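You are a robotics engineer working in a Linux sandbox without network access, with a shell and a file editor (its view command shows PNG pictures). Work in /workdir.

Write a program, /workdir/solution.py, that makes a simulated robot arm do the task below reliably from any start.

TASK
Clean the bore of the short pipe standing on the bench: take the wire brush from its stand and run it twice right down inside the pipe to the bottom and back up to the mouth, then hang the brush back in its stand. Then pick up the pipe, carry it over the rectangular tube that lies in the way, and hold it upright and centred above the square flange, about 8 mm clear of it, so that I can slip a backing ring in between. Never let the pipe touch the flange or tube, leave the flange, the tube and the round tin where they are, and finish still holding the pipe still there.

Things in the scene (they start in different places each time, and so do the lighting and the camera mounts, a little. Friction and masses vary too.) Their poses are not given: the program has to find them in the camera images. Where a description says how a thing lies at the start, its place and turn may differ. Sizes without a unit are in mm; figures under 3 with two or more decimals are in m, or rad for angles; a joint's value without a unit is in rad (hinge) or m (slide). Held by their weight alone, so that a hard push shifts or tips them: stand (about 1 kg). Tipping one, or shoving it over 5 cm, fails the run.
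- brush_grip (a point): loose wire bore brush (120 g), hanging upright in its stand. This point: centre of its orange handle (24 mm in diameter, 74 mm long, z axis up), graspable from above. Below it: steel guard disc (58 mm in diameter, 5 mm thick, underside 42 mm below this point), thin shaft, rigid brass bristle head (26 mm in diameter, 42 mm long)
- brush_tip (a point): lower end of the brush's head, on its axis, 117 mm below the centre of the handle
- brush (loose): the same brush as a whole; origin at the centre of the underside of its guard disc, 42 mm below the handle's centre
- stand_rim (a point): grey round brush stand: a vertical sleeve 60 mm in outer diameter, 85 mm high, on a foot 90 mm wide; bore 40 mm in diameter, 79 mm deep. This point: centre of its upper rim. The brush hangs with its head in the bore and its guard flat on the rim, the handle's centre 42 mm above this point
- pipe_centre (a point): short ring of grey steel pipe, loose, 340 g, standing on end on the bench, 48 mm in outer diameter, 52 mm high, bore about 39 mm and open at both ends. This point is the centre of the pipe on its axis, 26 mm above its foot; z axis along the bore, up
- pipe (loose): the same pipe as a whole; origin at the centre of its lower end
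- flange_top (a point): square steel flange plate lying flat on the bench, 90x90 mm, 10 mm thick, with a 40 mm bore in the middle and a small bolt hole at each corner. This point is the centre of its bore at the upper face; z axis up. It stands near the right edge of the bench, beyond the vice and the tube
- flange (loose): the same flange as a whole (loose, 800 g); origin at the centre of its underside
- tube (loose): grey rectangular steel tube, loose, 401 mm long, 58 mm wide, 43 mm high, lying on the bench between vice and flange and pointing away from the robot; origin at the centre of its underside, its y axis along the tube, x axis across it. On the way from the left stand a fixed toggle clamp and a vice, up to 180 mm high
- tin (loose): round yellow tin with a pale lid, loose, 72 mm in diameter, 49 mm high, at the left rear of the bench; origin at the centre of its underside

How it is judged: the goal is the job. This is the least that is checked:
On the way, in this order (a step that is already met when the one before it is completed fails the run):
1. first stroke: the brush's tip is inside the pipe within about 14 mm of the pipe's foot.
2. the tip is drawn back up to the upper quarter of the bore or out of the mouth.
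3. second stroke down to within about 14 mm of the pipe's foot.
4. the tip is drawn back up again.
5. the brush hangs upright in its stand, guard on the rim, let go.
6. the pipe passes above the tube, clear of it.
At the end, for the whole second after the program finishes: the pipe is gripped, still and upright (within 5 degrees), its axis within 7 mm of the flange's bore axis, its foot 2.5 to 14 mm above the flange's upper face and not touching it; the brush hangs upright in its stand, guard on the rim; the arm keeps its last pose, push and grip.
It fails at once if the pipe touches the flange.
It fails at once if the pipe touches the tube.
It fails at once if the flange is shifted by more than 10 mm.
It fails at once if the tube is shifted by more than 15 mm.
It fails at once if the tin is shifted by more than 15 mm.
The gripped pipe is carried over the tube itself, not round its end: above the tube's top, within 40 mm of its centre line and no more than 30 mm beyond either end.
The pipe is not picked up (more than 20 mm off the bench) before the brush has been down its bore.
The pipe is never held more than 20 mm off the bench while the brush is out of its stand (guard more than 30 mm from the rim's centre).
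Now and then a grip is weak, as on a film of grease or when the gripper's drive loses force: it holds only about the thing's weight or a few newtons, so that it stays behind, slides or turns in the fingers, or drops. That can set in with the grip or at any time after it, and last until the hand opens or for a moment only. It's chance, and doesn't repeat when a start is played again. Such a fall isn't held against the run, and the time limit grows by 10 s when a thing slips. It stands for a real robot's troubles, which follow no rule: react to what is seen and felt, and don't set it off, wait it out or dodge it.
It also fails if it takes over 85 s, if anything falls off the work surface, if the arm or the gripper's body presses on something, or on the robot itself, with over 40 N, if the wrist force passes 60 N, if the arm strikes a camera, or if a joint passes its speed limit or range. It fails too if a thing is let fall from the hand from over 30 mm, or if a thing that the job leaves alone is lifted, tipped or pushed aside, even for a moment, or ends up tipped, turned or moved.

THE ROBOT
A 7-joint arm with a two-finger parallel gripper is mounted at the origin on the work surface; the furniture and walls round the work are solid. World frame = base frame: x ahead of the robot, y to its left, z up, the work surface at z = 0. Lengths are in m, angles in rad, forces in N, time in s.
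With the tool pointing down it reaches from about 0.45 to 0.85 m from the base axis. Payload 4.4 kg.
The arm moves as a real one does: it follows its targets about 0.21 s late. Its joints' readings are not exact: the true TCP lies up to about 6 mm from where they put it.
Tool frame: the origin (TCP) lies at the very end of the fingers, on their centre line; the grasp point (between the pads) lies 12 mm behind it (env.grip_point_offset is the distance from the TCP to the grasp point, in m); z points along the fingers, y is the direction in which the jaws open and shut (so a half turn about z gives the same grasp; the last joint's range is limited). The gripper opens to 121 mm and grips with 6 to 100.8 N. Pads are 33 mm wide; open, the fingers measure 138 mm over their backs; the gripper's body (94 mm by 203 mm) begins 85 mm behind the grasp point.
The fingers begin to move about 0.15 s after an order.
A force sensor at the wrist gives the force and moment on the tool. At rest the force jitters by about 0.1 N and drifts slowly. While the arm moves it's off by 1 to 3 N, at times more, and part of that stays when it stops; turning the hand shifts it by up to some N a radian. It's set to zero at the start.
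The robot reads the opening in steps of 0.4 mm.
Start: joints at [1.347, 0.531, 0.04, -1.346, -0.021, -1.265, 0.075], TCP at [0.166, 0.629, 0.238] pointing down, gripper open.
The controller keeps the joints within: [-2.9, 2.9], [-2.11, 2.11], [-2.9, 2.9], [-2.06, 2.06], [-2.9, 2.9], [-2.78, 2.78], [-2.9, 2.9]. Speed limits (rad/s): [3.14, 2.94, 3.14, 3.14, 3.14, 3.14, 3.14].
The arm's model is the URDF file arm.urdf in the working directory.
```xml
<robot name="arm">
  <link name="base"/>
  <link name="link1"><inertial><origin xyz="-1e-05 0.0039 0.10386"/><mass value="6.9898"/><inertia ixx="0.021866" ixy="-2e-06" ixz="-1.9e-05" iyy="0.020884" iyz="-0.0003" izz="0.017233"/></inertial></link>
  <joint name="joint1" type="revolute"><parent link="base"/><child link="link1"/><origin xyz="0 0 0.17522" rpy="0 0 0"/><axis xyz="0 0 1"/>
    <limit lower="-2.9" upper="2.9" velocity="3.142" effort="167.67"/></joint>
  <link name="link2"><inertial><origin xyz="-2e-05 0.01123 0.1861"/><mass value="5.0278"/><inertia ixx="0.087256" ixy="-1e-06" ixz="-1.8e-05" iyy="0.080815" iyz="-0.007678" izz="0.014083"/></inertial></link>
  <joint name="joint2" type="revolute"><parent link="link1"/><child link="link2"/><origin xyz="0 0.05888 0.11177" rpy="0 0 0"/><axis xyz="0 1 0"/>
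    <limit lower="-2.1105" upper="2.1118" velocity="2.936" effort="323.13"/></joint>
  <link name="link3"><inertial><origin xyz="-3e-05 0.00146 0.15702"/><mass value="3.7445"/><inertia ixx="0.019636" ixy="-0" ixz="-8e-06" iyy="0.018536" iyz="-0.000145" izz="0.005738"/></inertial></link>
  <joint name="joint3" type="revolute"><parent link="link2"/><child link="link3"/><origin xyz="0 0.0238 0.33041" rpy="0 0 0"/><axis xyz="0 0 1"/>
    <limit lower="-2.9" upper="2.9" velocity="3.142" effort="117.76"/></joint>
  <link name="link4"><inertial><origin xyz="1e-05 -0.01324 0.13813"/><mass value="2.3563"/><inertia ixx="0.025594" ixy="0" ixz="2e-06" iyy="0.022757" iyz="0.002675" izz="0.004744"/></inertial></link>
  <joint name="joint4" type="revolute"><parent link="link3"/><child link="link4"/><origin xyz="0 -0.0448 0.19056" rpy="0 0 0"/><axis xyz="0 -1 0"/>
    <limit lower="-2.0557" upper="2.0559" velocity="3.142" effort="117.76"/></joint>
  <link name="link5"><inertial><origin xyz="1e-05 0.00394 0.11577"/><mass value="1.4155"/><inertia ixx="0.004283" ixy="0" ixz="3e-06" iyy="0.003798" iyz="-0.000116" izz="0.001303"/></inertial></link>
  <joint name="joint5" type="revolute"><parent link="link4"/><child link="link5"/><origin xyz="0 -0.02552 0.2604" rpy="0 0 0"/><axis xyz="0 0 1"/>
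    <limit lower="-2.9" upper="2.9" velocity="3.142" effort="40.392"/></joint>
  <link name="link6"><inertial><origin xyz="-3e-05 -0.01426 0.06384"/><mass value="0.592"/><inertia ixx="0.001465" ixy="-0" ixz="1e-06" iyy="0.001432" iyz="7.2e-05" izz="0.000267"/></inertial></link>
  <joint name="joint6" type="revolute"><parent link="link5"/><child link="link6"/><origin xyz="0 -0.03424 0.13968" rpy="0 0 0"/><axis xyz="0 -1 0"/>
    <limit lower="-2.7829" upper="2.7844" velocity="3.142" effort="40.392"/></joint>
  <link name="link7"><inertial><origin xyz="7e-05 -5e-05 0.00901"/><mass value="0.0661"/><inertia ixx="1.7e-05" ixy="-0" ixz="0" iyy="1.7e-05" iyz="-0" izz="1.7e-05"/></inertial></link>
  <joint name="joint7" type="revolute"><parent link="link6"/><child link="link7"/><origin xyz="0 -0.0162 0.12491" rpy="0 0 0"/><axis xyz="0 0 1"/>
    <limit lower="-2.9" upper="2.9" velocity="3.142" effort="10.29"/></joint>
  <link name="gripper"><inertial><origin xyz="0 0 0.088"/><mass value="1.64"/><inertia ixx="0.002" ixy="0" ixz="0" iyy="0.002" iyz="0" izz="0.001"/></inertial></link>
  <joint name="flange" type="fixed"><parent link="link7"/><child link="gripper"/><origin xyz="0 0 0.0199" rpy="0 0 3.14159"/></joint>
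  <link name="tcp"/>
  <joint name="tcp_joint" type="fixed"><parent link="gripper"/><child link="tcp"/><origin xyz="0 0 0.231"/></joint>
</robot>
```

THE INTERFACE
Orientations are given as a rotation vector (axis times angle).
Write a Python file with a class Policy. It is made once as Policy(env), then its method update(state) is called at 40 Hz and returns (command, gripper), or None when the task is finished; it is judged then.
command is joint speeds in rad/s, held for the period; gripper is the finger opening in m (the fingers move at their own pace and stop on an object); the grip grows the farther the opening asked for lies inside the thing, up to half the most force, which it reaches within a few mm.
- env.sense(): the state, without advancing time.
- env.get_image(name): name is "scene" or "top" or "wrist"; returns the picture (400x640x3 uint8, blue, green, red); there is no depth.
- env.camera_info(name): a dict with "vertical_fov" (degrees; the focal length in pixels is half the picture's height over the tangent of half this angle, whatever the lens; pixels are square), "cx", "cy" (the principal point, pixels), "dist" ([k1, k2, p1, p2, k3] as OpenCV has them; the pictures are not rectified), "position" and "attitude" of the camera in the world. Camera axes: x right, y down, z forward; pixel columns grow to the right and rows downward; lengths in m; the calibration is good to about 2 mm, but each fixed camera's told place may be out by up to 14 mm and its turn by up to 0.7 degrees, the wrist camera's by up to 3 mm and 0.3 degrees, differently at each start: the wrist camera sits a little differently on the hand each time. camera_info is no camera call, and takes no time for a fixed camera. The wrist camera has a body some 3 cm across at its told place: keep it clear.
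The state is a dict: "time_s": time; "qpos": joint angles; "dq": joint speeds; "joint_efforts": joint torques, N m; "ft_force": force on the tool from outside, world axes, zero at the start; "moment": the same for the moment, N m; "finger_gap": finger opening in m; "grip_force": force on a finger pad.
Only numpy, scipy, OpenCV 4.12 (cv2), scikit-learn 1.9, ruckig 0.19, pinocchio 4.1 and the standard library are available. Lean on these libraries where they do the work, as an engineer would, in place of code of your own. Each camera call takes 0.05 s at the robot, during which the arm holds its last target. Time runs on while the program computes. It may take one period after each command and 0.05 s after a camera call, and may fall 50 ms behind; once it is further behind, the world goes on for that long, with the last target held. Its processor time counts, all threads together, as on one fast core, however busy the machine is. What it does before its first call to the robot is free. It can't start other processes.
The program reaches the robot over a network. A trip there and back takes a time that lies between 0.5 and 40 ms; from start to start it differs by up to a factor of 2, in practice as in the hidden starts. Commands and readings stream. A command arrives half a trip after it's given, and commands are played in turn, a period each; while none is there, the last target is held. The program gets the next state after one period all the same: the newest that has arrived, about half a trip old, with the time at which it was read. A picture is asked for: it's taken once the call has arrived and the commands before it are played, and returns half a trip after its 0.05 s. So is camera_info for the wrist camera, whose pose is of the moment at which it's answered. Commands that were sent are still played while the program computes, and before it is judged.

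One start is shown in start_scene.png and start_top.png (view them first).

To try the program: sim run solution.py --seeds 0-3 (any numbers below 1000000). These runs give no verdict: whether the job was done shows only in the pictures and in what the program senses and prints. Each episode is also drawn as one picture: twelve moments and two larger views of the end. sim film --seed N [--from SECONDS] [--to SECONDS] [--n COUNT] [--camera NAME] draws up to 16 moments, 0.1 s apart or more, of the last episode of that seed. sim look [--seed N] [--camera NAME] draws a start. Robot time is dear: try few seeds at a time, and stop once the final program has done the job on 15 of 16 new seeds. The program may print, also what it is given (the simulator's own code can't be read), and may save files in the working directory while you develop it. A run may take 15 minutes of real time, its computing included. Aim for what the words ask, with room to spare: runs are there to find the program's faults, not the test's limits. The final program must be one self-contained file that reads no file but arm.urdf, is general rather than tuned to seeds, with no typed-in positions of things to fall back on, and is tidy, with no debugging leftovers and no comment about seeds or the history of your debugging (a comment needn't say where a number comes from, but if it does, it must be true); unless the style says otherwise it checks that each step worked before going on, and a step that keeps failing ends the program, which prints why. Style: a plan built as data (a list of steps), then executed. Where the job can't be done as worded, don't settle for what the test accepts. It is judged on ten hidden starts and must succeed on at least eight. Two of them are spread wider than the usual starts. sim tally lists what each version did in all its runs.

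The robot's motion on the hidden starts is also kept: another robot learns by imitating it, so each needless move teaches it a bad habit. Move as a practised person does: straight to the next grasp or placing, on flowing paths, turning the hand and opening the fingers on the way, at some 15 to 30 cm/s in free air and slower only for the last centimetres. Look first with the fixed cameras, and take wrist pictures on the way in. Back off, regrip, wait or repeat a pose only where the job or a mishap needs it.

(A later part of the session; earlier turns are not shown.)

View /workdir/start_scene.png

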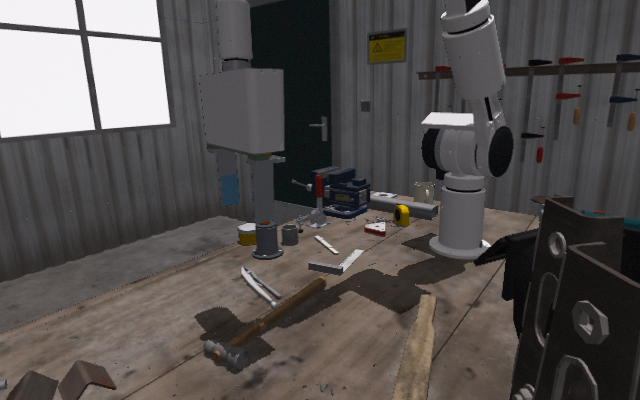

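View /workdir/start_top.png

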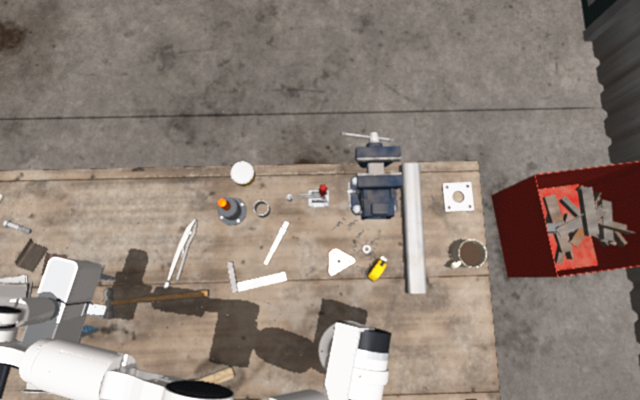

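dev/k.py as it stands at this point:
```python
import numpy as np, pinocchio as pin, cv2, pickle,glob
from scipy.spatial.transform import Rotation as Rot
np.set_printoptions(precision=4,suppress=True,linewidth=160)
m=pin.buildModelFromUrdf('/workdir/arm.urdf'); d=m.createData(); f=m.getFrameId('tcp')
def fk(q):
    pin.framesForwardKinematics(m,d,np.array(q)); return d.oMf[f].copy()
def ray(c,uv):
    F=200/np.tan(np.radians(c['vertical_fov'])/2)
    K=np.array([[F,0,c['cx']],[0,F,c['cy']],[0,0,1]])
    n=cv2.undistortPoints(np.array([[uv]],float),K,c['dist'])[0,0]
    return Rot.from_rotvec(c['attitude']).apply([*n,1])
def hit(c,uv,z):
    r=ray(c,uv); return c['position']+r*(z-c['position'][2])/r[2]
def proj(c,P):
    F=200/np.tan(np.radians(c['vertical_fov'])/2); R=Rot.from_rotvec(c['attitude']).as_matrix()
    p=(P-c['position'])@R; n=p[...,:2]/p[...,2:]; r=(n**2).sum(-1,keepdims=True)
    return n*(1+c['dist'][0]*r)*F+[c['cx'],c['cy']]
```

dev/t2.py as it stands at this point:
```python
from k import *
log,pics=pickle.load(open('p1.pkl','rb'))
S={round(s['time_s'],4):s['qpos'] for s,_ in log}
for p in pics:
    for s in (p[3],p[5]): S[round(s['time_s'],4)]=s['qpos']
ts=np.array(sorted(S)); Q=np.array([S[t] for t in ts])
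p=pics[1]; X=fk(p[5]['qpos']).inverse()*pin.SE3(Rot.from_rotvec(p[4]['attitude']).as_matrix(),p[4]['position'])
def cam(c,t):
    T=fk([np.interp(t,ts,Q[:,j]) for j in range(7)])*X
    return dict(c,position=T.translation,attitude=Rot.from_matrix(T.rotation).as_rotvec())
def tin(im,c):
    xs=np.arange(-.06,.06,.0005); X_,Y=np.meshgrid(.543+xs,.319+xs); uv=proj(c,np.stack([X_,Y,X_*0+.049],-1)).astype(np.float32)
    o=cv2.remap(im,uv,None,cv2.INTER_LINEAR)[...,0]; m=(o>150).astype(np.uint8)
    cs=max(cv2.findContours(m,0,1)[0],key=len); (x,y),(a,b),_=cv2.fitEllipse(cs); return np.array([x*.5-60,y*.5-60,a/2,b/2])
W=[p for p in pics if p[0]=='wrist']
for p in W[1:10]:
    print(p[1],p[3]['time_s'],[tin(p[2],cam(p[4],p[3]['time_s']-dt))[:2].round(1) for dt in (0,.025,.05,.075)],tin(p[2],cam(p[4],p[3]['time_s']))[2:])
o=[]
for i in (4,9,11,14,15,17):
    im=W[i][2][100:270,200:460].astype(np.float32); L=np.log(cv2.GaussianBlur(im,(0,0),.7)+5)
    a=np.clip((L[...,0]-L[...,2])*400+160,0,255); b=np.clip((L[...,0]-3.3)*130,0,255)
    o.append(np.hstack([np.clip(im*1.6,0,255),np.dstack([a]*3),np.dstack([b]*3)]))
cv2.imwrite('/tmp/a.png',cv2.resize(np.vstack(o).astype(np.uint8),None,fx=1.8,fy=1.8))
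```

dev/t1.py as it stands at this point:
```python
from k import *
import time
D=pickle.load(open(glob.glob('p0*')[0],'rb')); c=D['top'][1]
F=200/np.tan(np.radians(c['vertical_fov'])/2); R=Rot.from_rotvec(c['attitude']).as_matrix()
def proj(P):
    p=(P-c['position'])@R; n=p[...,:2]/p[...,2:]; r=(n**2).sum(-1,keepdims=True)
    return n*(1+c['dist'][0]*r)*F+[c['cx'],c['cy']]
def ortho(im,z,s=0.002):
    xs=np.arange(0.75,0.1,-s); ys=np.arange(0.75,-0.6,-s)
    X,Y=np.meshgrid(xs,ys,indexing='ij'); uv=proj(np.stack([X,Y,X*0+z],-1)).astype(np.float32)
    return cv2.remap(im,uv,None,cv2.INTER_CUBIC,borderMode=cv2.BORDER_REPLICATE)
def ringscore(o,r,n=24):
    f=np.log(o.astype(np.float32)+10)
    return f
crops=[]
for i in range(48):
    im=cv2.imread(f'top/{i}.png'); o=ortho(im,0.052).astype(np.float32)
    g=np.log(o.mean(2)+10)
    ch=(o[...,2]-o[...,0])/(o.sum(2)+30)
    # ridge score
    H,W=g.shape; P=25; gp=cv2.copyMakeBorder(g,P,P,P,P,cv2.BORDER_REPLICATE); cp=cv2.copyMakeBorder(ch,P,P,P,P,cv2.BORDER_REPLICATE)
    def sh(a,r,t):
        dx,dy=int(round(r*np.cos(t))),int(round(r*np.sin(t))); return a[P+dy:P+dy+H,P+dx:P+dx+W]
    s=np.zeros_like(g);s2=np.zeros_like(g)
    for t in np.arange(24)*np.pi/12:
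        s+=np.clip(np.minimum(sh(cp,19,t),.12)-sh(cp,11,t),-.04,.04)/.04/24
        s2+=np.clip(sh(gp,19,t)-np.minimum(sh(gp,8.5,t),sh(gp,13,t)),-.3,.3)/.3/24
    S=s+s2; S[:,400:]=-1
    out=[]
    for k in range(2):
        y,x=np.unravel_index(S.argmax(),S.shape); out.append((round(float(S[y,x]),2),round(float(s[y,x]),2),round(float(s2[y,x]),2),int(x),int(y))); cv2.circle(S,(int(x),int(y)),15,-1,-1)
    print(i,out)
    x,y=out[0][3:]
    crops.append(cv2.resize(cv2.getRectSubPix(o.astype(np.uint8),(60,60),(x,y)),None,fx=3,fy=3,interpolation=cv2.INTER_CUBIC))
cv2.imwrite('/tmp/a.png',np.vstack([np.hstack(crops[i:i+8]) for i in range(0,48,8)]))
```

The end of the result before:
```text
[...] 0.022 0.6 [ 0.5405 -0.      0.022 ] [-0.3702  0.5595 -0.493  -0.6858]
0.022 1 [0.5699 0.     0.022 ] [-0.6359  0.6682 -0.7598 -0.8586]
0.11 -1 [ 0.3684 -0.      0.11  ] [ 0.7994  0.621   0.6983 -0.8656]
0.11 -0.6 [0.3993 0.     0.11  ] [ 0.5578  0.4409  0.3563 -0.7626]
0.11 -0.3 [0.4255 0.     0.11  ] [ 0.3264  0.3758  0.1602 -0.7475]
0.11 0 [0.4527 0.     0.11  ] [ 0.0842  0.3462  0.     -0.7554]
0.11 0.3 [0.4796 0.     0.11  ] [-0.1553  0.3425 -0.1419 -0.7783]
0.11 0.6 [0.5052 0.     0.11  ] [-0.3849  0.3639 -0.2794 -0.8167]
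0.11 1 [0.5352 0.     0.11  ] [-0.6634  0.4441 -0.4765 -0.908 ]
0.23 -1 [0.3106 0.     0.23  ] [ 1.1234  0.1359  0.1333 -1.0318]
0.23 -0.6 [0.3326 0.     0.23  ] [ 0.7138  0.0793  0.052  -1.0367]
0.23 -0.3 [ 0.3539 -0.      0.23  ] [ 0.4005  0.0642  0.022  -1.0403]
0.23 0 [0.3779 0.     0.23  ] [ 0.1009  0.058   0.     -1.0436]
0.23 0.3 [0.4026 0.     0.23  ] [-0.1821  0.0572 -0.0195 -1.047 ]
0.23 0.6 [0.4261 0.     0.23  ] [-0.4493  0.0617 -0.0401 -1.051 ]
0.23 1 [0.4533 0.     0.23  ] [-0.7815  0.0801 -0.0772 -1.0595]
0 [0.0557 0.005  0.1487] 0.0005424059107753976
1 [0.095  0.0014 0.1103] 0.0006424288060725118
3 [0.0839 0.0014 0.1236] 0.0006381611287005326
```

```bash
cd /workdir/dev; cat > t4.py <<'E'
exec(open('t2.py').read().split('for p in W[1:10]')[0])
def tri(obs):
    A=0;b=0
    for i,uv in obs:
        c=cam(W[i][4],W[i][3]['time_s']-.053); r=ray(c,uv); r/=np.linalg.norm(r); P=np.eye(3)-np.outer(r,r); A=A+P;b=b+P@c['position']
    return np.linalg.solve(A,b)
print('spindle top',tri([(4,(469,155)),(8,(416,206)),(7,(450,182)),(12,(310,236))]))
print('spindle foot',tri([(4,(458,154)),(8,(413,205))]))
print('handle top',tri([(8,(588,238)),(12,(385,213))]))
print('base',hit(cam(W[4][4],W[4][3]['time_s']),(497,137),.005),hit(cam(W[4][4],W[4][3]['time_s']),(543,172),.005))
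print('mug',tri([(14,(440,143)),(15,(417,184)),(17,(497,214))]))
print('pipe',hit(cam(W[4][4],W[4][3]['time_s']),(436,112),.052))
E
python3 t4.py
```

```text
spindle top [0.4602 0.1703 0.037 ]
spindle foot [0.4566 0.1653 0.0036]
handle top [0.4627 0.0643 0.1707]
base [0.4839 0.1115 0.005 ] [0.4321 0.0314 0.005 ]
mug [ 0.2748 -0.3711  0.0804]
pipe [0.514  0.2256 0.052 ]
```

```bash
cd /workdir; cat > solution.py <<'E'
"""Brush out a pipe, hang the brush up again and hold the pipe just above a flange."""
from collections import deque
from dataclasses import dataclass, field
from typing import Callable

import cv2
import numpy as np
import pinocchio as pin
import ruckig
from scipy.optimize import least_squares
from scipy.spatial.transform import Rotation

cv2.setNumThreads(1)

# Things (m). Heights are above the bench, with the brush hanging in its stand.
HANDLE_RADIUS, HANDLE_FOOT, HANDLE_TOP = 0.012, 0.090, 0.164
GUARD_RADIUS, TIP_HEIGHT = 0.029, 0.010
STAND_RADIUS, STAND_HEIGHT = 0.030, 0.085
PIPE_RADIUS, BORE_RADIUS, PIPE_HEIGHT = 0.024, 0.0195, 0.052
FLANGE_HALF, FLANGE_BORE, FLANGE_HEIGHT = 0.045, 0.020, 0.010
TUBE_LENGTH, TUBE_WIDTH, TUBE_HEIGHT = 0.401, 0.058, 0.043
TIN_RADIUS, TIN_HEIGHT = 0.036, 0.049
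CLAMP_ARM, CLAMP_ARM_HEIGHT, TALLEST = 0.106, 0.060, 0.180

# Hand (m, tool frame). The body has a bracket on the side away from the camera.
PAD_HALF, FINGER_THICKNESS, FINGER_LENGTH = 0.0165, 0.0085, 0.097
BODY_OUTLINE = np.array([[0.040, 0.102], [-0.040, 0.102], [-0.068, 0.030],
                         [-0.068, -0.030], [-0.040, -0.102], [0.040, -0.102]])
BODY_SIGHT_EDGE = 0.021

# The job (m).
BRUSH_GRIP_HEIGHT, BRUSH_OPENING, BRUSH_SQUEEZE = 0.112, 0.056, 0.002
PIPE_GRIP_HEIGHT, PIPE_OPENING, PIPE_SQUEEZE = 0.022, 0.068, 0.008
STROKE_BOTTOM, STROKE_TOP = 0.003, PIPE_HEIGHT
RING_GAP = 0.008

# Motion (m, s, N).
DT = 0.025
TRAVEL_SPEED, LIFT_SPEED, STROKE_SPEED, CREEP_SPEED = 0.28, 0.22, 0.10, 0.05
PICTURE_AGE = 0.053
CONTACT_FORCE = 9.0
MAX_TRIES = 4


class Mishap(Exception):
    """A step did not have the effect it should have had."""


def require(condition, complaint):
    if not condition:
        raise Mishap(complaint)


def direction(angle):
    return np.stack([np.cos(angle), np.sin(angle)], -1)


def bearing(vector):
    return np.arctan2(vector[1], vector[0])


def wrap(angle):
    return (angle + np.pi) % (2 * np.pi) - np.pi


def distance(a, b):
    return float(np.linalg.norm(np.asarray(a)[:2] - np.asarray(b)[:2]))


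def frame(xy, z=0.0, yaw=0.0):
    return pin.SE3(pin.utils.rotate("z", float(yaw)), np.array([xy[0], xy[1], z], float))


def transform(pose, points):
    return points @ pose.rotation.T + pose.translation


# ---------------------------------------------------------------------------- arm

class Profile:
    """Jerk-limited motion of a few coordinates towards a goal that may change at any time."""

    def __init__(self, position, speed, acceleration):
        self.generator = ruckig.Ruckig(len(position), DT)
        self.input = ruckig.InputParameter(len(position))
        self.output = ruckig.OutputParameter(len(position))
        self.input.max_acceleration = acceleration
        self.input.max_jerk = [8 * a for a in acceleration]
        self.input.synchronization = ruckig.Synchronization.Phase
        self.speed = np.array(speed, float)
        self.reset(position)

    def reset(self, position):
        self.position, self.goal = np.array(position, float), np.array(position, float)
        self.input.current_position = list(position)
        self.input.current_velocity = self.input.current_acceleration = [0.0] * len(position)

    def advance(self):
        self.input.target_position, self.input.max_velocity = list(self.goal), list(self.speed)
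        self.generator.update(self.input, self.output)
        self.output.pass_to_input(self.input)
        self.position = np.array(self.output.new_position)


class Arm:
    """Steers the TCP by x, y, yaw (where the camera's side faces), pitch (about the jaws' axis) and z."""

    ELBOW_SWING, ELBOW_BEND_LIMIT, JOINT_SPEED, WRIST_RANGE = -0.45, -1.98, 1.8, 2.3

    def __init__(self):
        self.model = pin.buildModelFromUrdf("arm.urdf")
        self.data = self.model.createData()
        self.tcp_frame = self.model.getFrameId("tcp")
        self.history = deque(maxlen=40)

    def start(self, state):
        self.observe(state)
        self.q = np.array(state["qpos"])
        self.opening = state["finger_gap"]
        x, y, z = self.tcp.translation
        self.across = Profile([x, y, bearing(self.tcp.rotation[:, 0]), 0.0],
                              [TRAVEL_SPEED, TRAVEL_SPEED, 1.3, 0.8], [0.8, 0.8, 3.5, 2.0])
        self.upward = Profile([z], [LIFT_SPEED], [0.9])

    def observe(self, state):
        self.state, self.time = state, state["time_s"]
        self.tcp = self.forward(state["qpos"])
        if not self.history or self.time > self.history[-1]["time_s"]:
            self.history.append(state)

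    def forward(self, q):
        pin.framesForwardKinematics(self.model, self.data, np.asarray(q))
        return self.data.oMf[self.tcp_frame].copy()

    def tcp_at(self, time):
        times = [state["time_s"] for state in self.history]
        joints = np.array([state["qpos"] for state in self.history])
        return self.forward([np.interp(time, times, joint) for joint in joints.T])

    def force(self):
        return np.mean([self.history[-i]["ft_force"] for i in range(1, min(len(self.history), 2) + 1)], 0)

    @staticmethod
    def attitude(yaw, pitch=0.0):
        return pin.utils.rotate("z", float(yaw)) @ pin.utils.rotate("y", float(pitch)) @ np.diag([1.0, -1.0, -1.0])

    @property
    def yaw(self):
        return self.across.position[2]

    @property
    def height(self):
        return self.upward.position[0]

    def yaw_choices(self, xy):
        """The yaws that the last joint allows above a place."""
        return bearing(xy) + 0.35 + np.linspace(-self.WRIST_RANGE, self.WRIST_RANGE, 93)

    def head_for(self, xy, yaw, pitch=0.0):
        goal = np.array([xy[0], xy[1], yaw, pitch])
        if not np.array_equal(goal, self.across.goal):
            way = np.abs(goal[:2] - self.across.position[:2]) + 1e-9
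            if np.linalg.norm(way) > 0.1:
                self.across.speed[:2] = TRAVEL_SPEED * way.max() / np.linalg.norm(way)
            self.across.goal = goal

    def rise_to(self, z, speed=LIFT_SPEED):
        self.upward.goal, self.upward.speed = np.array([z]), np.array([speed])

    def still_to_go(self):
        """What is left of the commanded sideways move, with a turn counted as a length."""
        left = self.across.goal - self.across.position
        return float(np.linalg.norm(left[:2]) + 0.04 * np.abs(left[2:]).sum())

    def off_goal(self):
        return float(np.linalg.norm(self.tcp.translation - [*self.across.goal[:2], self.upward.goal[0]]))

    def halt(self):
        """Pull the target back to just above where the lagging arm really is."""
        self.across.reset([*self.tcp.translation[:2], *self.across.position[2:]])
        self.upward.reset([self.tcp.translation[2] + 0.002])

    def joint_speeds(self):
        self.across.advance()
        self.upward.advance()
        x, y, yaw, pitch = self.across.position
        goal = pin.SE3(self.attitude(yaw, pitch), np.array([x, y, self.height]))
        q = self.q.copy()
        # Swinging the elbow out lets the arm work nearer to its base.
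        cramped = np.clip((self.ELBOW_BEND_LIMIT - q[3]) * 30, 0.0, 1.5)
        q[2] += DT * (np.clip(2 * (self.ELBOW_SWING - q[2]), -0.35, 0.1) - cramped)
        others = [0, 1, 3, 4, 5, 6]
        for _ in range(3):
            error = pin.log6(self.forward(q).actInv(goal)).vector
            jacobian = pin.computeFrameJacobian(self.model, self.data, q, self.tcp_frame, pin.LOCAL)[:, others]
            q[others] += np.linalg.solve(jacobian.T @ jacobian + 1e-5 * np.eye(6), jacobian.T @ error)
            q = np.clip(q, self.model.lowerPositionLimit + 0.02, self.model.upperPositionLimit - 0.02)
        speeds = (q - self.q) / DT
        speeds /= max(1.0, np.abs(speeds).max() / self.JOINT_SPEED)
        self.q = self.q + speeds * DT
        return speeds


# ------------------------------------------------------------------------- vision

class View:
    """A picture and the pose it was taken from."""

    def __init__(self, image, info, pose=None):
        self.image, self.pose = image, pose or self.told_pose(info)
        self.focal = image.shape[0] / 2 / np.tan(np.radians(info["vertical_fov"]) / 2)
        self.centre, self.k1 = np.array([info["cx"], info["cy"]]), info["dist"][0]
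        blue, _, red = cv2.split(cv2.GaussianBlur(image.astype(np.float32), (0, 0), 0.6))
        # Shadows hardly change the tint: wood is negative, steel about zero, orange near -1.
        self.tint = (blue - red) / (blue + red + 10)
        self.light = cv2.log(blue + 10)
        self.clear = np.ones(image.shape[:2], np.float32)

    @staticmethod
    def told_pose(info):
        return pin.SE3(Rotation.from_rotvec(info["attitude"]).as_matrix(), np.array(info["position"], float))

    def project(self, points):
        local = (points - self.pose.translation) @ self.pose.rotation
        ideal = local[..., :2] / local[..., 2:]
        return ideal * (1 + self.k1 * (ideal ** 2).sum(-1, keepdims=True)) * self.focal + self.centre

    def sample(self, layer, pixels, border=cv2.BORDER_REPLICATE):
        flat = pixels.reshape(len(pixels), -1, 2).astype(np.float32)
        values = cv2.remap(layer, flat, None, cv2.INTER_LINEAR, borderMode=border)
        return values.reshape(pixels.shape[:-1] + layer.shape[2:])

    def sees(self, pixels):
        return self.sample(self.clear, pixels, cv2.BORDER_CONSTANT) > 0.99

    def hide(self, points):
        """Mark what lies behind the convex hull of some points as out of sight."""
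        hull = cv2.convexHull(self.project(points).round().astype(np.int32))
        cv2.fillConvexPoly(self.clear, hull, 0)
        cv2.polylines(self.clear, [hull], True, 0, 7)


@dataclass
class Shape:
    """Upright walls, as points on their plan with outward normals."""
    xy: np.ndarray
    normal: np.ndarray
    low: float
    high: float
    sign: int = 1       # +1 if its tint is above its background's
    bore: float = 0.0

    def corners(self):
        return np.vstack([np.c_[self.xy, np.full(len(self.xy), z)] for z in (self.low, self.high)])

    def silhouette(self, eye):
        """Points of the silhouette and their normals: the foot of walls that face the eye, else the top."""
        facing = ((eye[:2] - self.xy) * self.normal).sum(1) > 0
        points = np.c_[self.xy, np.where(facing, self.low, self.high)]
        other_end = np.where(facing, self.high, self.low)
        through = eye[:2] + (self.xy - eye[:2]) * ((other_end - eye[2]) / (points[:, 2] - eye[2]))[:, None]
        inner = np.linalg.norm(self.xy, axis=1) < self.bore + 1e-4
        keep = ~inner | (np.linalg.norm(through, axis=1) < self.bore - 0.002)
        return points[keep], np.c_[self.normal, np.zeros(len(points))][keep]


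CIRCLE = direction(np.linspace(0, 2 * np.pi, 48, endpoint=False))
SIDES = np.repeat(direction(np.arange(4) * np.pi / 2), 12, 0)
SQUARE = SIDES + SIDES[:, ::-1] * [-1, 1] * np.tile(np.linspace(-0.9, 0.9, 12), 4)[:, None]
HANDLE = Shape(HANDLE_RADIUS * CIRCLE, CIRCLE, HANDLE_FOOT, HANDLE_TOP, sign=-1)
GUARD = Shape(GUARD_RADIUS * CIRCLE, CIRCLE, STAND_HEIGHT, HANDLE_FOOT)
PIPE = Shape(np.vstack([PIPE_RADIUS * CIRCLE, BORE_RADIUS * CIRCLE]), np.vstack([CIRCLE, -CIRCLE]),
             0.0, PIPE_HEIGHT, bore=BORE_RADIUS)
FLANGE = Shape(np.vstack([FLANGE_HALF * SQUARE, FLANGE_BORE * CIRCLE[::2]]), np.vstack([SIDES, -CIRCLE[::2]]),
               0.0, FLANGE_HEIGHT, bore=FLANGE_BORE)
EDGE_CONTRAST = 0.06


def image_normals(view, points, normals, up):
    tangent = view.project(points + 1e-3 * np.cross(up, normals)) - view.project(points)
    outward = view.project(points + 1e-3 * normals) - view.project(points)
    normal = tangent[:, ::-1] * [1, -1] / np.linalg.norm(tangent, axis=1, keepdims=True)
    return normal * np.sign((normal * outward).sum(1, keepdims=True))


def outline(view, shape, pose):
    """A shape's silhouette as points in its own frame, pixels and normals in the picture."""
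    points, normals = shape.silhouette(pose.actInv(view.pose.translation))
    world = transform(pose, points)
    return points, view.project(world), image_normals(view, world, normals @ pose.rotation.T, pose.rotation[:, 2])


def find_edges(view, layer, pixels, normals, reach):
    """Offset and size of the steepest fall of a layer along each normal."""
    steps = np.arange(-reach - 1, reach + 1.01, 0.5)
    profile = view.sample(layer, pixels[:, None] + steps[:, None] * normals[:, None])
    fall = profile[:, :-4] - profile[:, 4:]
    peak = fall.argmax(1)
    near = np.abs(np.arange(fall.shape[1]) - peak[:, None]) <= 3
    weight = near * np.maximum(fall - 0.5 * fall.max(1, keepdims=True), 0) + 1e-12
    return (weight * steps[2:-2]).sum(1) / weight.sum(1), fall.max(1)


def locate(view, shape, pose, search):
    """Fit a shape's silhouette near a pose by sliding and turning it on its base.

    Returns the pose and the share of the silhouette that was found (0 if it is mostly hidden)."""
    points, pixels, normals = outline(view, shape, pose)
    steps = np.linspace(-search, search, 2 * int(search / 0.0015) + 1)
    shifts = np.stack(np.meshgrid(steps, steps, [0.0]), -1).reshape(-1, 3)
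    middle = pose.act(points.mean(0))
    tried = pixels[:, None] + view.project(middle + shifts) - view.project(middle)
    step = view.sample(view.tint, tried - 1.5 * normals[:, None]) - view.sample(view.tint, tried + 1.5 * normals[:, None])
    contrast = EDGE_CONTRAST if shape.sign > 0 else -5 * EDGE_CONTRAST
    score = (np.clip(step / contrast, -1, 1) * view.sees(tried)).sum(0)
    pose = pin.SE3(pose.rotation, pose.translation + shifts[score.argmax()])
    layer = view.tint / contrast
    for reach in (3.5, 2.5):
        points, pixels, normals = outline(view, shape, pose)
        offset, strength = find_edges(view, layer, pixels, normals, reach)
        good = view.sees(pixels) & (strength > 0.4)
        if good.sum() < 0.3 * len(points):
            return pose, 0.0
        edges = (pixels + offset[:, None] * normals)[good]
        turns = shape is FLANGE

        def misfit(x):
            moved = view.project(transform(pose * frame(x[:2] / 1000, yaw=turns * x[2] / 50), points[good]))
            return np.r_[((moved - edges) * normals[good]).sum(1) + x[3], 0.05 * x[:3], x[3]]

        fit = least_squares(misfit, np.zeros(4), loss="soft_l1", f_scale=0.4, max_nfev=6)
        pose = pose * frame(fit.x[:2] / 1000, yaw=turns * fit.x[2] / 50)
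    return pose, float((np.abs(fit.fun[:-4]) < 1.0).sum() / len(points))


def jaw_offset(view, tcp, gap):
    """How far along the jaws' axis the pads appear from where they are: the wrist camera's own error."""
    along = np.linspace(-0.010, 0.010, 9)
    seen = []
    for side in (-1, 1):
        points = transform(tcp, np.c_[along, np.full(9, side * gap / 2), np.zeros(9)])
        pixels = view.project(points)
        inward = view.project(points - side * 1e-3 * tcp.rotation[:, 1]) - pixels
        scale = np.linalg.norm(inward, axis=1, keepdims=True)
        offset, _ = find_edges(view, view.tint, pixels, inward / scale, 9)
        seen.append(-side * 1e-3 * np.median(offset / scale[:, 0]))
    return float(np.mean(seen))


class Overhead:
    """Rough places of things on the bench, from maps made of the top camera's picture."""

    CELL, MARGIN = 0.003, 26
    X, Y = np.meshgrid(np.arange(0.15, 0.80, CELL), np.arange(-0.70, 0.80, CELL), indexing="ij")
    REACHABLE = (np.hypot(X, Y) > 0.36) & (np.hypot(X, Y) < 0.90)

    def __init__(self, view):
        self.view = view

    def map(self, layer, z):
        return self.view.sample(layer, self.view.project(np.stack([self.X, self.Y, np.full_like(self.X, z)], -1)))

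    def rings(self, layer, z, *radii):
        """For 16 directions in turn, the map as it is at each radius from every cell."""
        padded = np.pad(self.map(layer, z), self.MARGIN, mode="edge")
        rows, columns = self.X.shape
        for way in CIRCLE[::3]:
            cells = [np.round(way * radius / self.CELL).astype(int) + self.MARGIN for radius in radii]
            yield [padded[i:i + rows, j:j + columns] for i, j in cells]

    def best(self, score, least, name, allowed=True):
        score = np.where(self.REACHABLE & allowed, score, -np.inf)
        cell = np.unravel_index(score.argmax(), score.shape)
        require(score[cell] > least, f"the top camera does not show the {name}")
        return np.array([self.X[cell], self.Y[cell]])

    def near(self, xy, radius):
        return np.hypot(self.X - xy[0], self.Y - xy[1]) < radius

    def colour_spot(self, hues, z, name, allowed=True):
        hue, saturation, value = cv2.split(cv2.cvtColor(self.view.image, cv2.COLOR_BGR2HSV))
        mask = ((hue.astype(int) - hues[0]) % 180 <= hues[1] - hues[0]) & (saturation > 165) & (value > 50)
        score = cv2.GaussianBlur(self.map(mask * np.sqrt(value / np.float32(255)), z), (0, 0), 2.5)
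        return self.best(score, 0.25, name, allowed)

    def brush(self):
        return self.colour_spot((7, 19), HANDLE_TOP - 0.01, "brush")

    def clamp(self, allowed):
        return self.colour_spot((-6, 4), TALLEST - 0.02, "clamp", allowed)

    def pipe(self, allowed):
        rim = (PIPE_RADIUS + BORE_RADIUS) / 2
        ridge = sum(np.clip((on - np.maximum(inner, outer)) / 0.15, -1, 1) + np.clip((on - (inner + outer) / 2) / 0.2, -1, 1)
                    for inner, on, outer in self.rings(self.view.light, PIPE_HEIGHT, rim - 0.007, rim, rim + 0.007))
        steel = sum(np.clip((on - around) / 0.04, -1, 1) for on, around in self.rings(self.view.tint, PIPE_HEIGHT, rim, 0.040))
        return self.best((ridge + steel) / 48, 0.45, "pipe", allowed)

    def tin(self):
        score = sum(np.clip((np.minimum(middle, edge) - around) / 0.4, -1, 1) for middle, edge, around
                    in self.rings(self.view.light, TIN_HEIGHT, 0.010, TIN_RADIUS - 0.006, TIN_RADIUS + 0.004))
        return self.best(score / 16, 0.6, "tin")

    def flange(self):
        score = sum(np.clip((np.minimum(inner, outer) - bore) / 0.25, -1, 1) + np.clip((outer - around) / 0.25, 0, 1)
                    for bore, inner, outer, around in self.rings(self.view.light, FLANGE_HEIGHT, 0.014, 0.026, 0.039, 0.068))
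        centre = self.best(score / 32, 0.6, "flange")
        yaws = np.radians(np.arange(0, 90, 2))
        corners = centre + 0.050 * direction(yaws[:, None, None] + np.pi / 4 + np.arange(4)[:, None] * np.pi / 2
                                             + np.linspace(-0.3, 0.3, 9))
        plate = self.view.sample(self.view.light, self.view.project(np.insert(corners, 2, FLANGE_HEIGHT, -1)))
        return frame(centre, yaw=yaws[plate.mean((1, 2)).argmax()])

    def tube(self, flange):
        """The tube's centre and the direction of its length: the long steel bar left of the flange."""
        cell = 0.004
        along, across = np.meshgrid(np.arange(-0.42, 0.30, cell), np.arange(0.02, 0.28, cell), indexing="ij")
        length, half = round(TUBE_LENGTH / cell), round(TUBE_WIDTH / 2 / cell)
        layer = self.view.light + 5 * np.minimum(self.view.tint, 0)
        found = []
        for angle in np.radians(np.arange(-30, 31, 2)):
            axes = direction(np.array([angle, angle + np.pi / 2]))
            places = flange + np.stack([along, across], -1) @ axes
            patch = self.view.sample(layer, self.view.project(np.insert(places, 2, TUBE_HEIGHT, -1)))
            middle = cv2.blur(patch, (2 * half - 3, 3))
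            sides = np.maximum(np.roll(patch, half + 2, 1), np.roll(patch, -half - 2, 1))
            score = cv2.blur(np.clip(middle - sides, -0.3, 0.3), (1, length), borderType=cv2.BORDER_CONSTANT)
            best = np.unravel_index(score.argmax(), score.shape)
            found.append((score[best], places[best], axes[0]))
        score, centre, axis = max(found, key=lambda entry: entry[0])
        require(score > 0.1, "the top camera does not show the tube")
        return centre, axis


class Estimate:
    """Where a thing stands: a rough place that gives way to a weighted mean of wrist camera sightings."""

    def __init__(self, shape, pose):
        self.shape, self.pose, self.weight = shape, pose, 0.0

    @property
    def xy(self):
        return self.pose.translation[:2]

    @property
    def sighted(self):
        return self.weight > 0

    def update(self, view, speed):
        pose, share = locate(view, self.shape, self.pose, 0.009 if self.sighted else 0.040)
        if share < 0.4:
            return False
        sight = pose.translation - view.pose.translation
        slant = np.linalg.norm(sight[:2]) / abs(sight[2])
        weight = share ** 2 / (0.0003 ** 2 + (0.004 * slant) ** 2 + (0.008 * speed) ** 2)
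        self.weight += weight
        self.pose = pin.SE3(pose.rotation, self.pose.translation
                            + weight / self.weight * (pose.translation - self.pose.translation))
        return True


# ---------------------------------------------------------------------------- job

@dataclass
class Grip:
    """A thing in the hand: its width between the pads, what hides the view, and its pose in the tool frame."""
    name: str
    width: float
    cover: Shape
    pose: pin.SE3


class Job:
    """The skills that the plan's steps use. Each is a generator that yields once a control period."""

    def __init__(self, env, arm):
        self.env, self.arm = env, arm
        self.held = None

    # Sensing

    def picture(self):
        image = self.env.get_image("wrist")
        arm = self.arm
        arm.observe(self.env.sense())
        taken = arm.time - PICTURE_AGE
        tcp = arm.tcp_at(taken)
        view = View(image, self.wrist_info, tcp * self.mount)
        view.tcp = tcp
        view.speed = np.linalg.norm(tcp.translation - arm.tcp_at(taken - DT).translation) / DT
        edge = view.project(tcp.act(np.array([BODY_SIGHT_EDGE, 0.0, -FINGER_LENGTH])))
        view.clear[int(edge[1]) - 5:] = 0
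        inner = arm.state["finger_gap"] / 2
        for side in (-1, 1):
            box = np.meshgrid([-PAD_HALF, PAD_HALF], side * (inner + np.array([0, FINGER_THICKNESS])), [0, -FINGER_LENGTH])
            view.hide(transform(tcp, np.stack(box, -1).reshape(-1, 3)))
        return view

    def glance(self, *things):
        view = self.picture()
        if self.held:
            view.hide(transform(view.tcp * self.held.pose, self.held.cover.corners()))
        return [thing.update(view, view.speed) for thing in things]

    def watch_grip(self):
        if self.held:
            require(self.arm.state["grip_force"] > 0.2 or self.arm.state["finger_gap"] > self.held.width - 0.001,
                    f"the {self.held.name} slipped out of the fingers")

    # Moving

    def until(self, done, limit, complaint):
        deadline = self.arm.time + limit
        while not done():
            require(self.arm.time < deadline, complaint)
            yield

    def swing(self, goal, yaw, top, leave, gate, reach, glances=(), via=None):
        """Rise towards `top`, set off sideways at height `leave`, and come down to `gate` over the last `reach`.

        `goal` gives the place, which the glances (distance left, action) refine on the way."""
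        arm, glances = self.arm, list(glances)
        arm.rise_to(top)
        yield from self.until(lambda: arm.height >= leave - 1e-4, 3.0, "the arm does not rise")
        while True:
            if via is not None and distance(arm.across.position, via) < 0.08:
                via = None
            arm.head_for(goal() if via is None else via, yaw)
            left = arm.still_to_go() if via is None else np.inf
            arm.rise_to(min(top, gate + (top - gate) * left / reach))
            if glances and distance(arm.tcp.translation, goal()) < glances[0][0]:
                glances.pop(0)[1]()
            elif left < 0.0015 and not glances:
                return
            yield

    def lower(self, goal, z, slow_from, speed=CREEP_SPEED, glances=(), within=0.0015):
        """Go straight down to `z`, slowly for the last stretch. Returns False if something is in the way."""
        arm, glances = self.arm, list(glances)
        free_force, deadline = arm.force(), arm.time + 5.0
        while arm.tcp.translation[2] > z + within:
            require(arm.time < deadline, "the arm does not get down")
            if arm.force()[2] - free_force[2] > CONTACT_FORCE:
                arm.halt()
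                return False
            if glances and arm.tcp.translation[2] < glances[0][0]:
                glances.pop(0)[1]()
            arm.head_for(goal(), *arm.across.goal[2:])
            arm.rise_to(z, LIFT_SPEED if arm.height > slow_from + 0.025 else speed)
            yield
        return True

    def close_on(self, name, width, squeeze, cover, thing):
        arm = self.arm
        arm.opening = width - squeeze
        yield from self.until(lambda: arm.state["finger_gap"] < width + 0.003 and arm.state["grip_force"] > 5.0,
                              1.2, f"the fingers do not get hold of the {name}")
        pose = arm.tcp.actInv(thing.pose)
        pose.translation = pose.translation * [1, 0, 1]
        self.held = Grip(name, width, cover, pose)

    def let_go(self, opening):
        width, self.held = self.held.width, None
        self.arm.opening = opening
        yield from self.until(lambda: self.arm.state["finger_gap"] > width + 0.002, 1.5, "the fingers do not open")

    def hand_over(self, xy):
        """Where the TCP must be, at the yaw it is heading for, to have the held thing above a place."""
        return xy - (self.arm.attitude(self.arm.across.goal[2]) @ self.held.pose.translation)[:2]

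    def hand_height(self, z):
        """The TCP's height that puts the held thing `z` above where it rests."""
        return z + self.held.pose.translation[2]

    # Choosing how to turn the hand

    def obstacles(self):
        """Upright cylinders (place, radius, height) round the pipe."""
        shift = self.brush.xy - self.rough_brush
        clamp_arm = [(self.clamp + shift + [0, y], 0.015, CLAMP_ARM_HEIGHT) for y in np.linspace(0.03, CLAMP_ARM, 4)]
        return [(self.brush.xy, STAND_RADIUS, HANDLE_FOOT), (self.brush.xy, HANDLE_RADIUS, HANDLE_TOP),
                (self.tin + shift, TIN_RADIUS, TIN_HEIGHT), (self.clamp + shift, 0.020, TALLEST), *clamp_arm]

    def clearance(self, xy, yaw):
        """The least distance between the obstacles and the open hand round the pipe."""
        half = PIPE_OPENING / 2 + FINGER_THICKNESS
        fingers = np.array([[PAD_HALF, half], [-PAD_HALF, half], [-PAD_HALF, -half], [PAD_HALF, -half]])
        gaps = []
        for place, radius, height in self.obstacles():
            plan = BODY_OUTLINE if height > PIPE_GRIP_HEIGHT + FINGER_LENGTH else fingers
            local = (place - xy) @ self.arm.attitude(yaw)[:2, :2]
            gaps.append(-cv2.pointPolygonTest(plan.astype(np.float32), tuple(local), True) - radius)
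        return min(gaps)

    def pipe_yaw(self, present):
        return max(self.arm.yaw_choices(self.pipe.xy),
                   key=lambda yaw: min(self.clearance(self.pipe.xy, yaw), 0.022) - 0.003 * abs(yaw - present))

    def brush_yaw(self):
        """A yaw with little turning that keeps the pipe in the wrist camera's sight."""
        towards_pipe = bearing(self.pipe.xy - self.brush.xy)
        next_yaw = self.pipe_yaw(self.arm.yaw)
        return min(self.arm.yaw_choices(self.brush.xy),
                   key=lambda yaw: abs(yaw - self.arm.yaw) + 1.1 * abs(yaw - next_yaw)
                   + 10 * max(abs(wrap(yaw - towards_pipe)) - 1.3, 0))

    # Steps

    def survey(self):
        self.wrist_info = self.env.camera_info("wrist")
        self.mount = self.arm.tcp.actInv(View.told_pose(self.wrist_info))
        view = self.picture()
        self.mount.translation = self.mount.translation - [0, jaw_offset(view, view.tcp, self.arm.state["finger_gap"]), 0]
        top = Overhead(View(self.env.get_image("top"), self.env.camera_info("top")))
        self.rough_brush, self.tin, self.rough_flange = top.brush(), top.tin(), top.flange()
        flange_xy = self.rough_flange.translation[:2]
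        self.tube_centre, self.tube_axis = top.tube(flange_xy)
        self.clamp = top.clamp((top.Y > self.tube_centre[1] + 0.1) & (top.Y < self.rough_brush[1] - 0.08) & (top.X > 0.35))
        self.brush = Estimate(HANDLE, frame(self.rough_brush))
        self.pipe = Estimate(PIPE, frame(top.pipe((top.Y > self.clamp[1]) & ~top.near(self.rough_brush, 0.05))))
        self.flange = Estimate(FLANGE, self.rough_flange)
        yield

    def grasp_brush(self):
        arm, brush = self.arm, self.brush
        arm.opening = BRUSH_OPENING
        look = lambda: self.glance(brush, self.pipe)
        gate = HANDLE_TOP + 0.012
        yield from self.swing(lambda: brush.xy, self.brush_yaw(), max(arm.height, gate + 0.02), gate, gate, 0.15,
                              [(0.10, look), (0.02, look)])
        require(brush.sighted, "the wrist camera does not show the brush")
        arrived = yield from self.lower(lambda: brush.xy, BRUSH_GRIP_HEIGHT, BRUSH_GRIP_HEIGHT, 0.12, within=0.012)
        require(arrived, "the fingers ran into something at the brush")
        yield from self.close_on("brush", 2 * HANDLE_RADIUS, BRUSH_SQUEEZE, GUARD, brush)

    def bring_brush_to_pipe(self):
        pipe = self.pipe
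        top = self.hand_height(STAND_HEIGHT + 0.018 - TIP_HEIGHT)
        gate = self.hand_height(PIPE_HEIGHT + 0.010 - TIP_HEIGHT)
        look = lambda: self.glance(pipe)
        reach = np.clip(distance(pipe.xy, self.brush.xy) - 0.06, 0.02, 0.08)
        yield from self.swing(lambda: self.hand_over(pipe.xy), self.arm.yaw, top, top - 0.012, gate, reach, [(0.09, look)])
        require(pipe.sighted, "the wrist camera does not show the pipe")

    def stroke_down(self):
        bottom = self.hand_height(STROKE_BOTTOM - TIP_HEIGHT)
        arrived = yield from self.lower(lambda: self.hand_over(self.pipe.xy), bottom, np.inf, STROKE_SPEED, within=0.003)
        require(arrived, "the brush does not go down the bore")

    def stroke_up(self):
        mouth = self.hand_height(STROKE_TOP - TIP_HEIGHT)
        self.arm.rise_to(mouth, STROKE_SPEED)
        yield from self.until(lambda: self.arm.tcp.translation[2] > mouth - 0.005, 3.0, "the brush does not come up")

    def hang_brush(self):
        top = self.hand_height(STAND_HEIGHT + 0.018 - TIP_HEIGHT)
        above_stand = lambda: self.hand_over(self.brush.xy)
        leave = self.hand_height(STAND_HEIGHT - 0.010 - TIP_HEIGHT)
        yield from self.swing(above_stand, self.arm.yaw, top, leave, top - 0.008, 0.02)
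        seat = self.hand_height(0.0005)
        arrived = yield from self.lower(above_stand, seat, seat + 0.006, within=0.002)
        require(arrived, "the brush does not go down into its stand")
        yield from self.let_go(PIPE_OPENING)

    def grasp_pipe(self):
        arm, pipe = self.arm, self.pipe
        top, gate = HANDLE_TOP + 0.022, 0.080
        reach = np.clip(distance(pipe.xy, arm.tcp.translation) - 0.07, 0.012, 0.12)
        arm.rise_to(top)
        yield from self.until(lambda: arm.height > top - 0.012, 3.0, "the arm does not rise")
        self.glance(self.brush)
        pipe.weight *= 0.1
        look = lambda: self.glance(pipe)
        yield from self.swing(lambda: pipe.xy, self.pipe_yaw(arm.yaw), top, top - 0.012, gate, reach, [(0.02, look)])
        arrived = yield from self.lower(lambda: pipe.xy, PIPE_GRIP_HEIGHT, PIPE_GRIP_HEIGHT + 0.01, 0.08, within=0.008)
        require(arrived, "the fingers ran into something at the pipe")
        yield from self.close_on("pipe", 2 * PIPE_RADIUS, PIPE_SQUEEZE, PIPE, pipe)
        self.picture()

    def carry_pipe(self):
        arm, flange = self.arm, self.flange
        start, normal = self.pipe.xy, self.tube_axis[::-1] * [1, -1]
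        way = flange.xy - start
        crossing = start + way * ((self.tube_centre - start) @ normal) / (way @ normal)
        inside = TUBE_LENGTH / 2 - 0.04
        via = self.tube_centre + self.tube_axis * np.clip((crossing - self.tube_centre) @ self.tube_axis, -inside, inside)
        top = self.hand_height(TALLEST + 0.025)
        look = lambda: self.glance(flange)
        yaw = np.clip(arm.yaw + bearing(flange.xy) - bearing(start), bearing(normal) - 0.6, bearing(normal) + 0.6)
        yield from self.swing(lambda: self.hand_over(flange.xy), yaw, top, top - 0.05,
                              self.hand_height(TUBE_HEIGHT + 0.02), abs((flange.xy - self.tube_centre) @ normal),
                              [(0.55, self.picture), (0.13, look), (0.04, look)], via)
        require(flange.sighted, "the wrist camera does not show the flange")

    def hold_above_flange(self):
        arm, flange = self.arm, self.flange
        z = self.hand_height(FLANGE_HEIGHT + RING_GAP)
        look = lambda: self.glance(flange)
        arrived = yield from self.lower(lambda: self.hand_over(flange.xy), z, z + 0.015, glances=[(z + 0.05, look)])
        require(arrived, "the pipe ran into something above the flange")
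        yield from self.until(lambda: arm.off_goal() < 0.001, 1.5, "the arm does not settle")
        look()


# --------------------------------------------------------------------------- plan

@dataclass
class Step:
    name: str
    skill: Callable


PLAN = [
    Step("survey the bench", Job.survey),
    Step("grasp the brush", Job.grasp_brush),
    Step("bring the brush to the pipe", Job.bring_brush_to_pipe),
    Step("first stroke down", Job.stroke_down),
    Step("first stroke up", Job.stroke_up),
    Step("second stroke down", Job.stroke_down),
    Step("hang the brush up", Job.hang_brush),
    Step("grasp the pipe", Job.grasp_pipe),
    Step("carry the pipe over the tube", Job.carry_pipe),
    Step("hold the pipe above the flange", Job.hold_above_flange),
]


class Policy:
    def __init__(self, env):
        self.arm = Arm()
        self.job = Job(env, self.arm)
        self.arm.start(env.sense())
        self.execution = self.execute(PLAN)

    def execute(self, plan):
        for step in plan:
            self.step = step
            try:
                for _ in step.skill(self.job):
                    yield True
                    self.job.watch_grip()
            except Mishap as mishap:
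                print(f"Giving up at '{step.name}': {mishap}")
                return

    def update(self, state):
        self.arm.observe(state)
        if not next(self.execution, False):
            return None
        return self.arm.joint_speeds(), self.arm.opening
E
cd dev; cat > t5.py <<'E'
import sys,time; sys.path.insert(0,'/workdir')
from k import *
import solution as S
D=pickle.load(open(glob.glob('p0*')[0],'rb')); c=D['top'][1]
ob=S.Overhead.best; rec={}
def best(self,score,least,name,allowed=True):
    p=ob(self,score,-9,name,allowed); ok=self.REACHABLE&allowed
    rec.setdefault(name,[]).append((score[ok].max(),score[ok&~self.near(p,.06)].max())); return p
S.Overhead.best=best
out=[]
N=len(glob.glob('top/*'))
for i in range(N):
    t=time.time()
    im=cv2.imread(f'top/{i}.png'); v=S.View(im,c); T=S.Overhead(v)
    b,tin,fl=T.brush(),T.tin(),T.flange(); tc,ta=T.tube(fl.translation[:2])
    cl=T.clamp((T.Y>tc[1]+.1)&(T.Y<b[1]-.08)&(T.X>.35)); p=T.pipe((T.Y>cl[1])&~T.near(b,.05))
    dt=time.time()-t
    px=lambda xy,z:tuple(int(a) for a in v.project(np.array([*xy,z])).round())
    for xy,z,col in ((b,.16,(255,0,0)),(tin,.049,(0,0,255)),(cl,.16,(0,255,0)),(p,.052,(0,255,255))): cv2.circle(im,px(xy,z),2,col,-1)
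    cv2.line(im,px(tc-ta*.2,.043),px(tc+ta*.2,.043),(0,0,255))
    cv2.polylines(im,[np.array([px(fl.act(np.array([a,b_,0]))[:2],.01) for a,b_ in ((.045,.045),(.045,-.045),(-.045,-.045),(-.045,.045))])],True,(255,0,0))
    out.append(im[140:305,140:510])
    rec.setdefault('d',[]).append((S.distance(b,p),S.distance(p,tin),np.hypot(*p)))
print(dt)
for k,r in rec.items():
    r=np.array(r); print(k,r.min(0),r.max(0),(r[:,0]-r[:,1]).min(),np.argsort(r[:,0]-r[:,1])[:4])
for k in range(0,N,48): cv2.imwrite(f'/tmp/a{k//48}.png',np.vstack([np.hstack(out[i:i+6]) for i in range(k,k+48,6)]))
E
python3 t5.py
```

View /tmp/a0.png

```text
0.2517051696777344
brush [0.3277 0.    ] [0.7908 0.1305] 0.25381783 [ 8 43 24 32]
tin [0.9946 0.4886] [1.    0.661] 0.33899766 [19 29 18 12]
flange [1.     0.5742] [1.     0.7406] 0.25935364 [27 22 24 31]
clamp [0.2973 0.    ] [0.5295 0.    ] 0.29725125 [ 6 41 34 42]
pipe [0.6947 0.3613] [0.9628 0.4404] 0.30411837 [ 6 46 37 14]
d [0.0942 0.0854 0.4796] [0.2742 0.2335 0.7378] -0.10563051899192519 [25 18  3 12]
```

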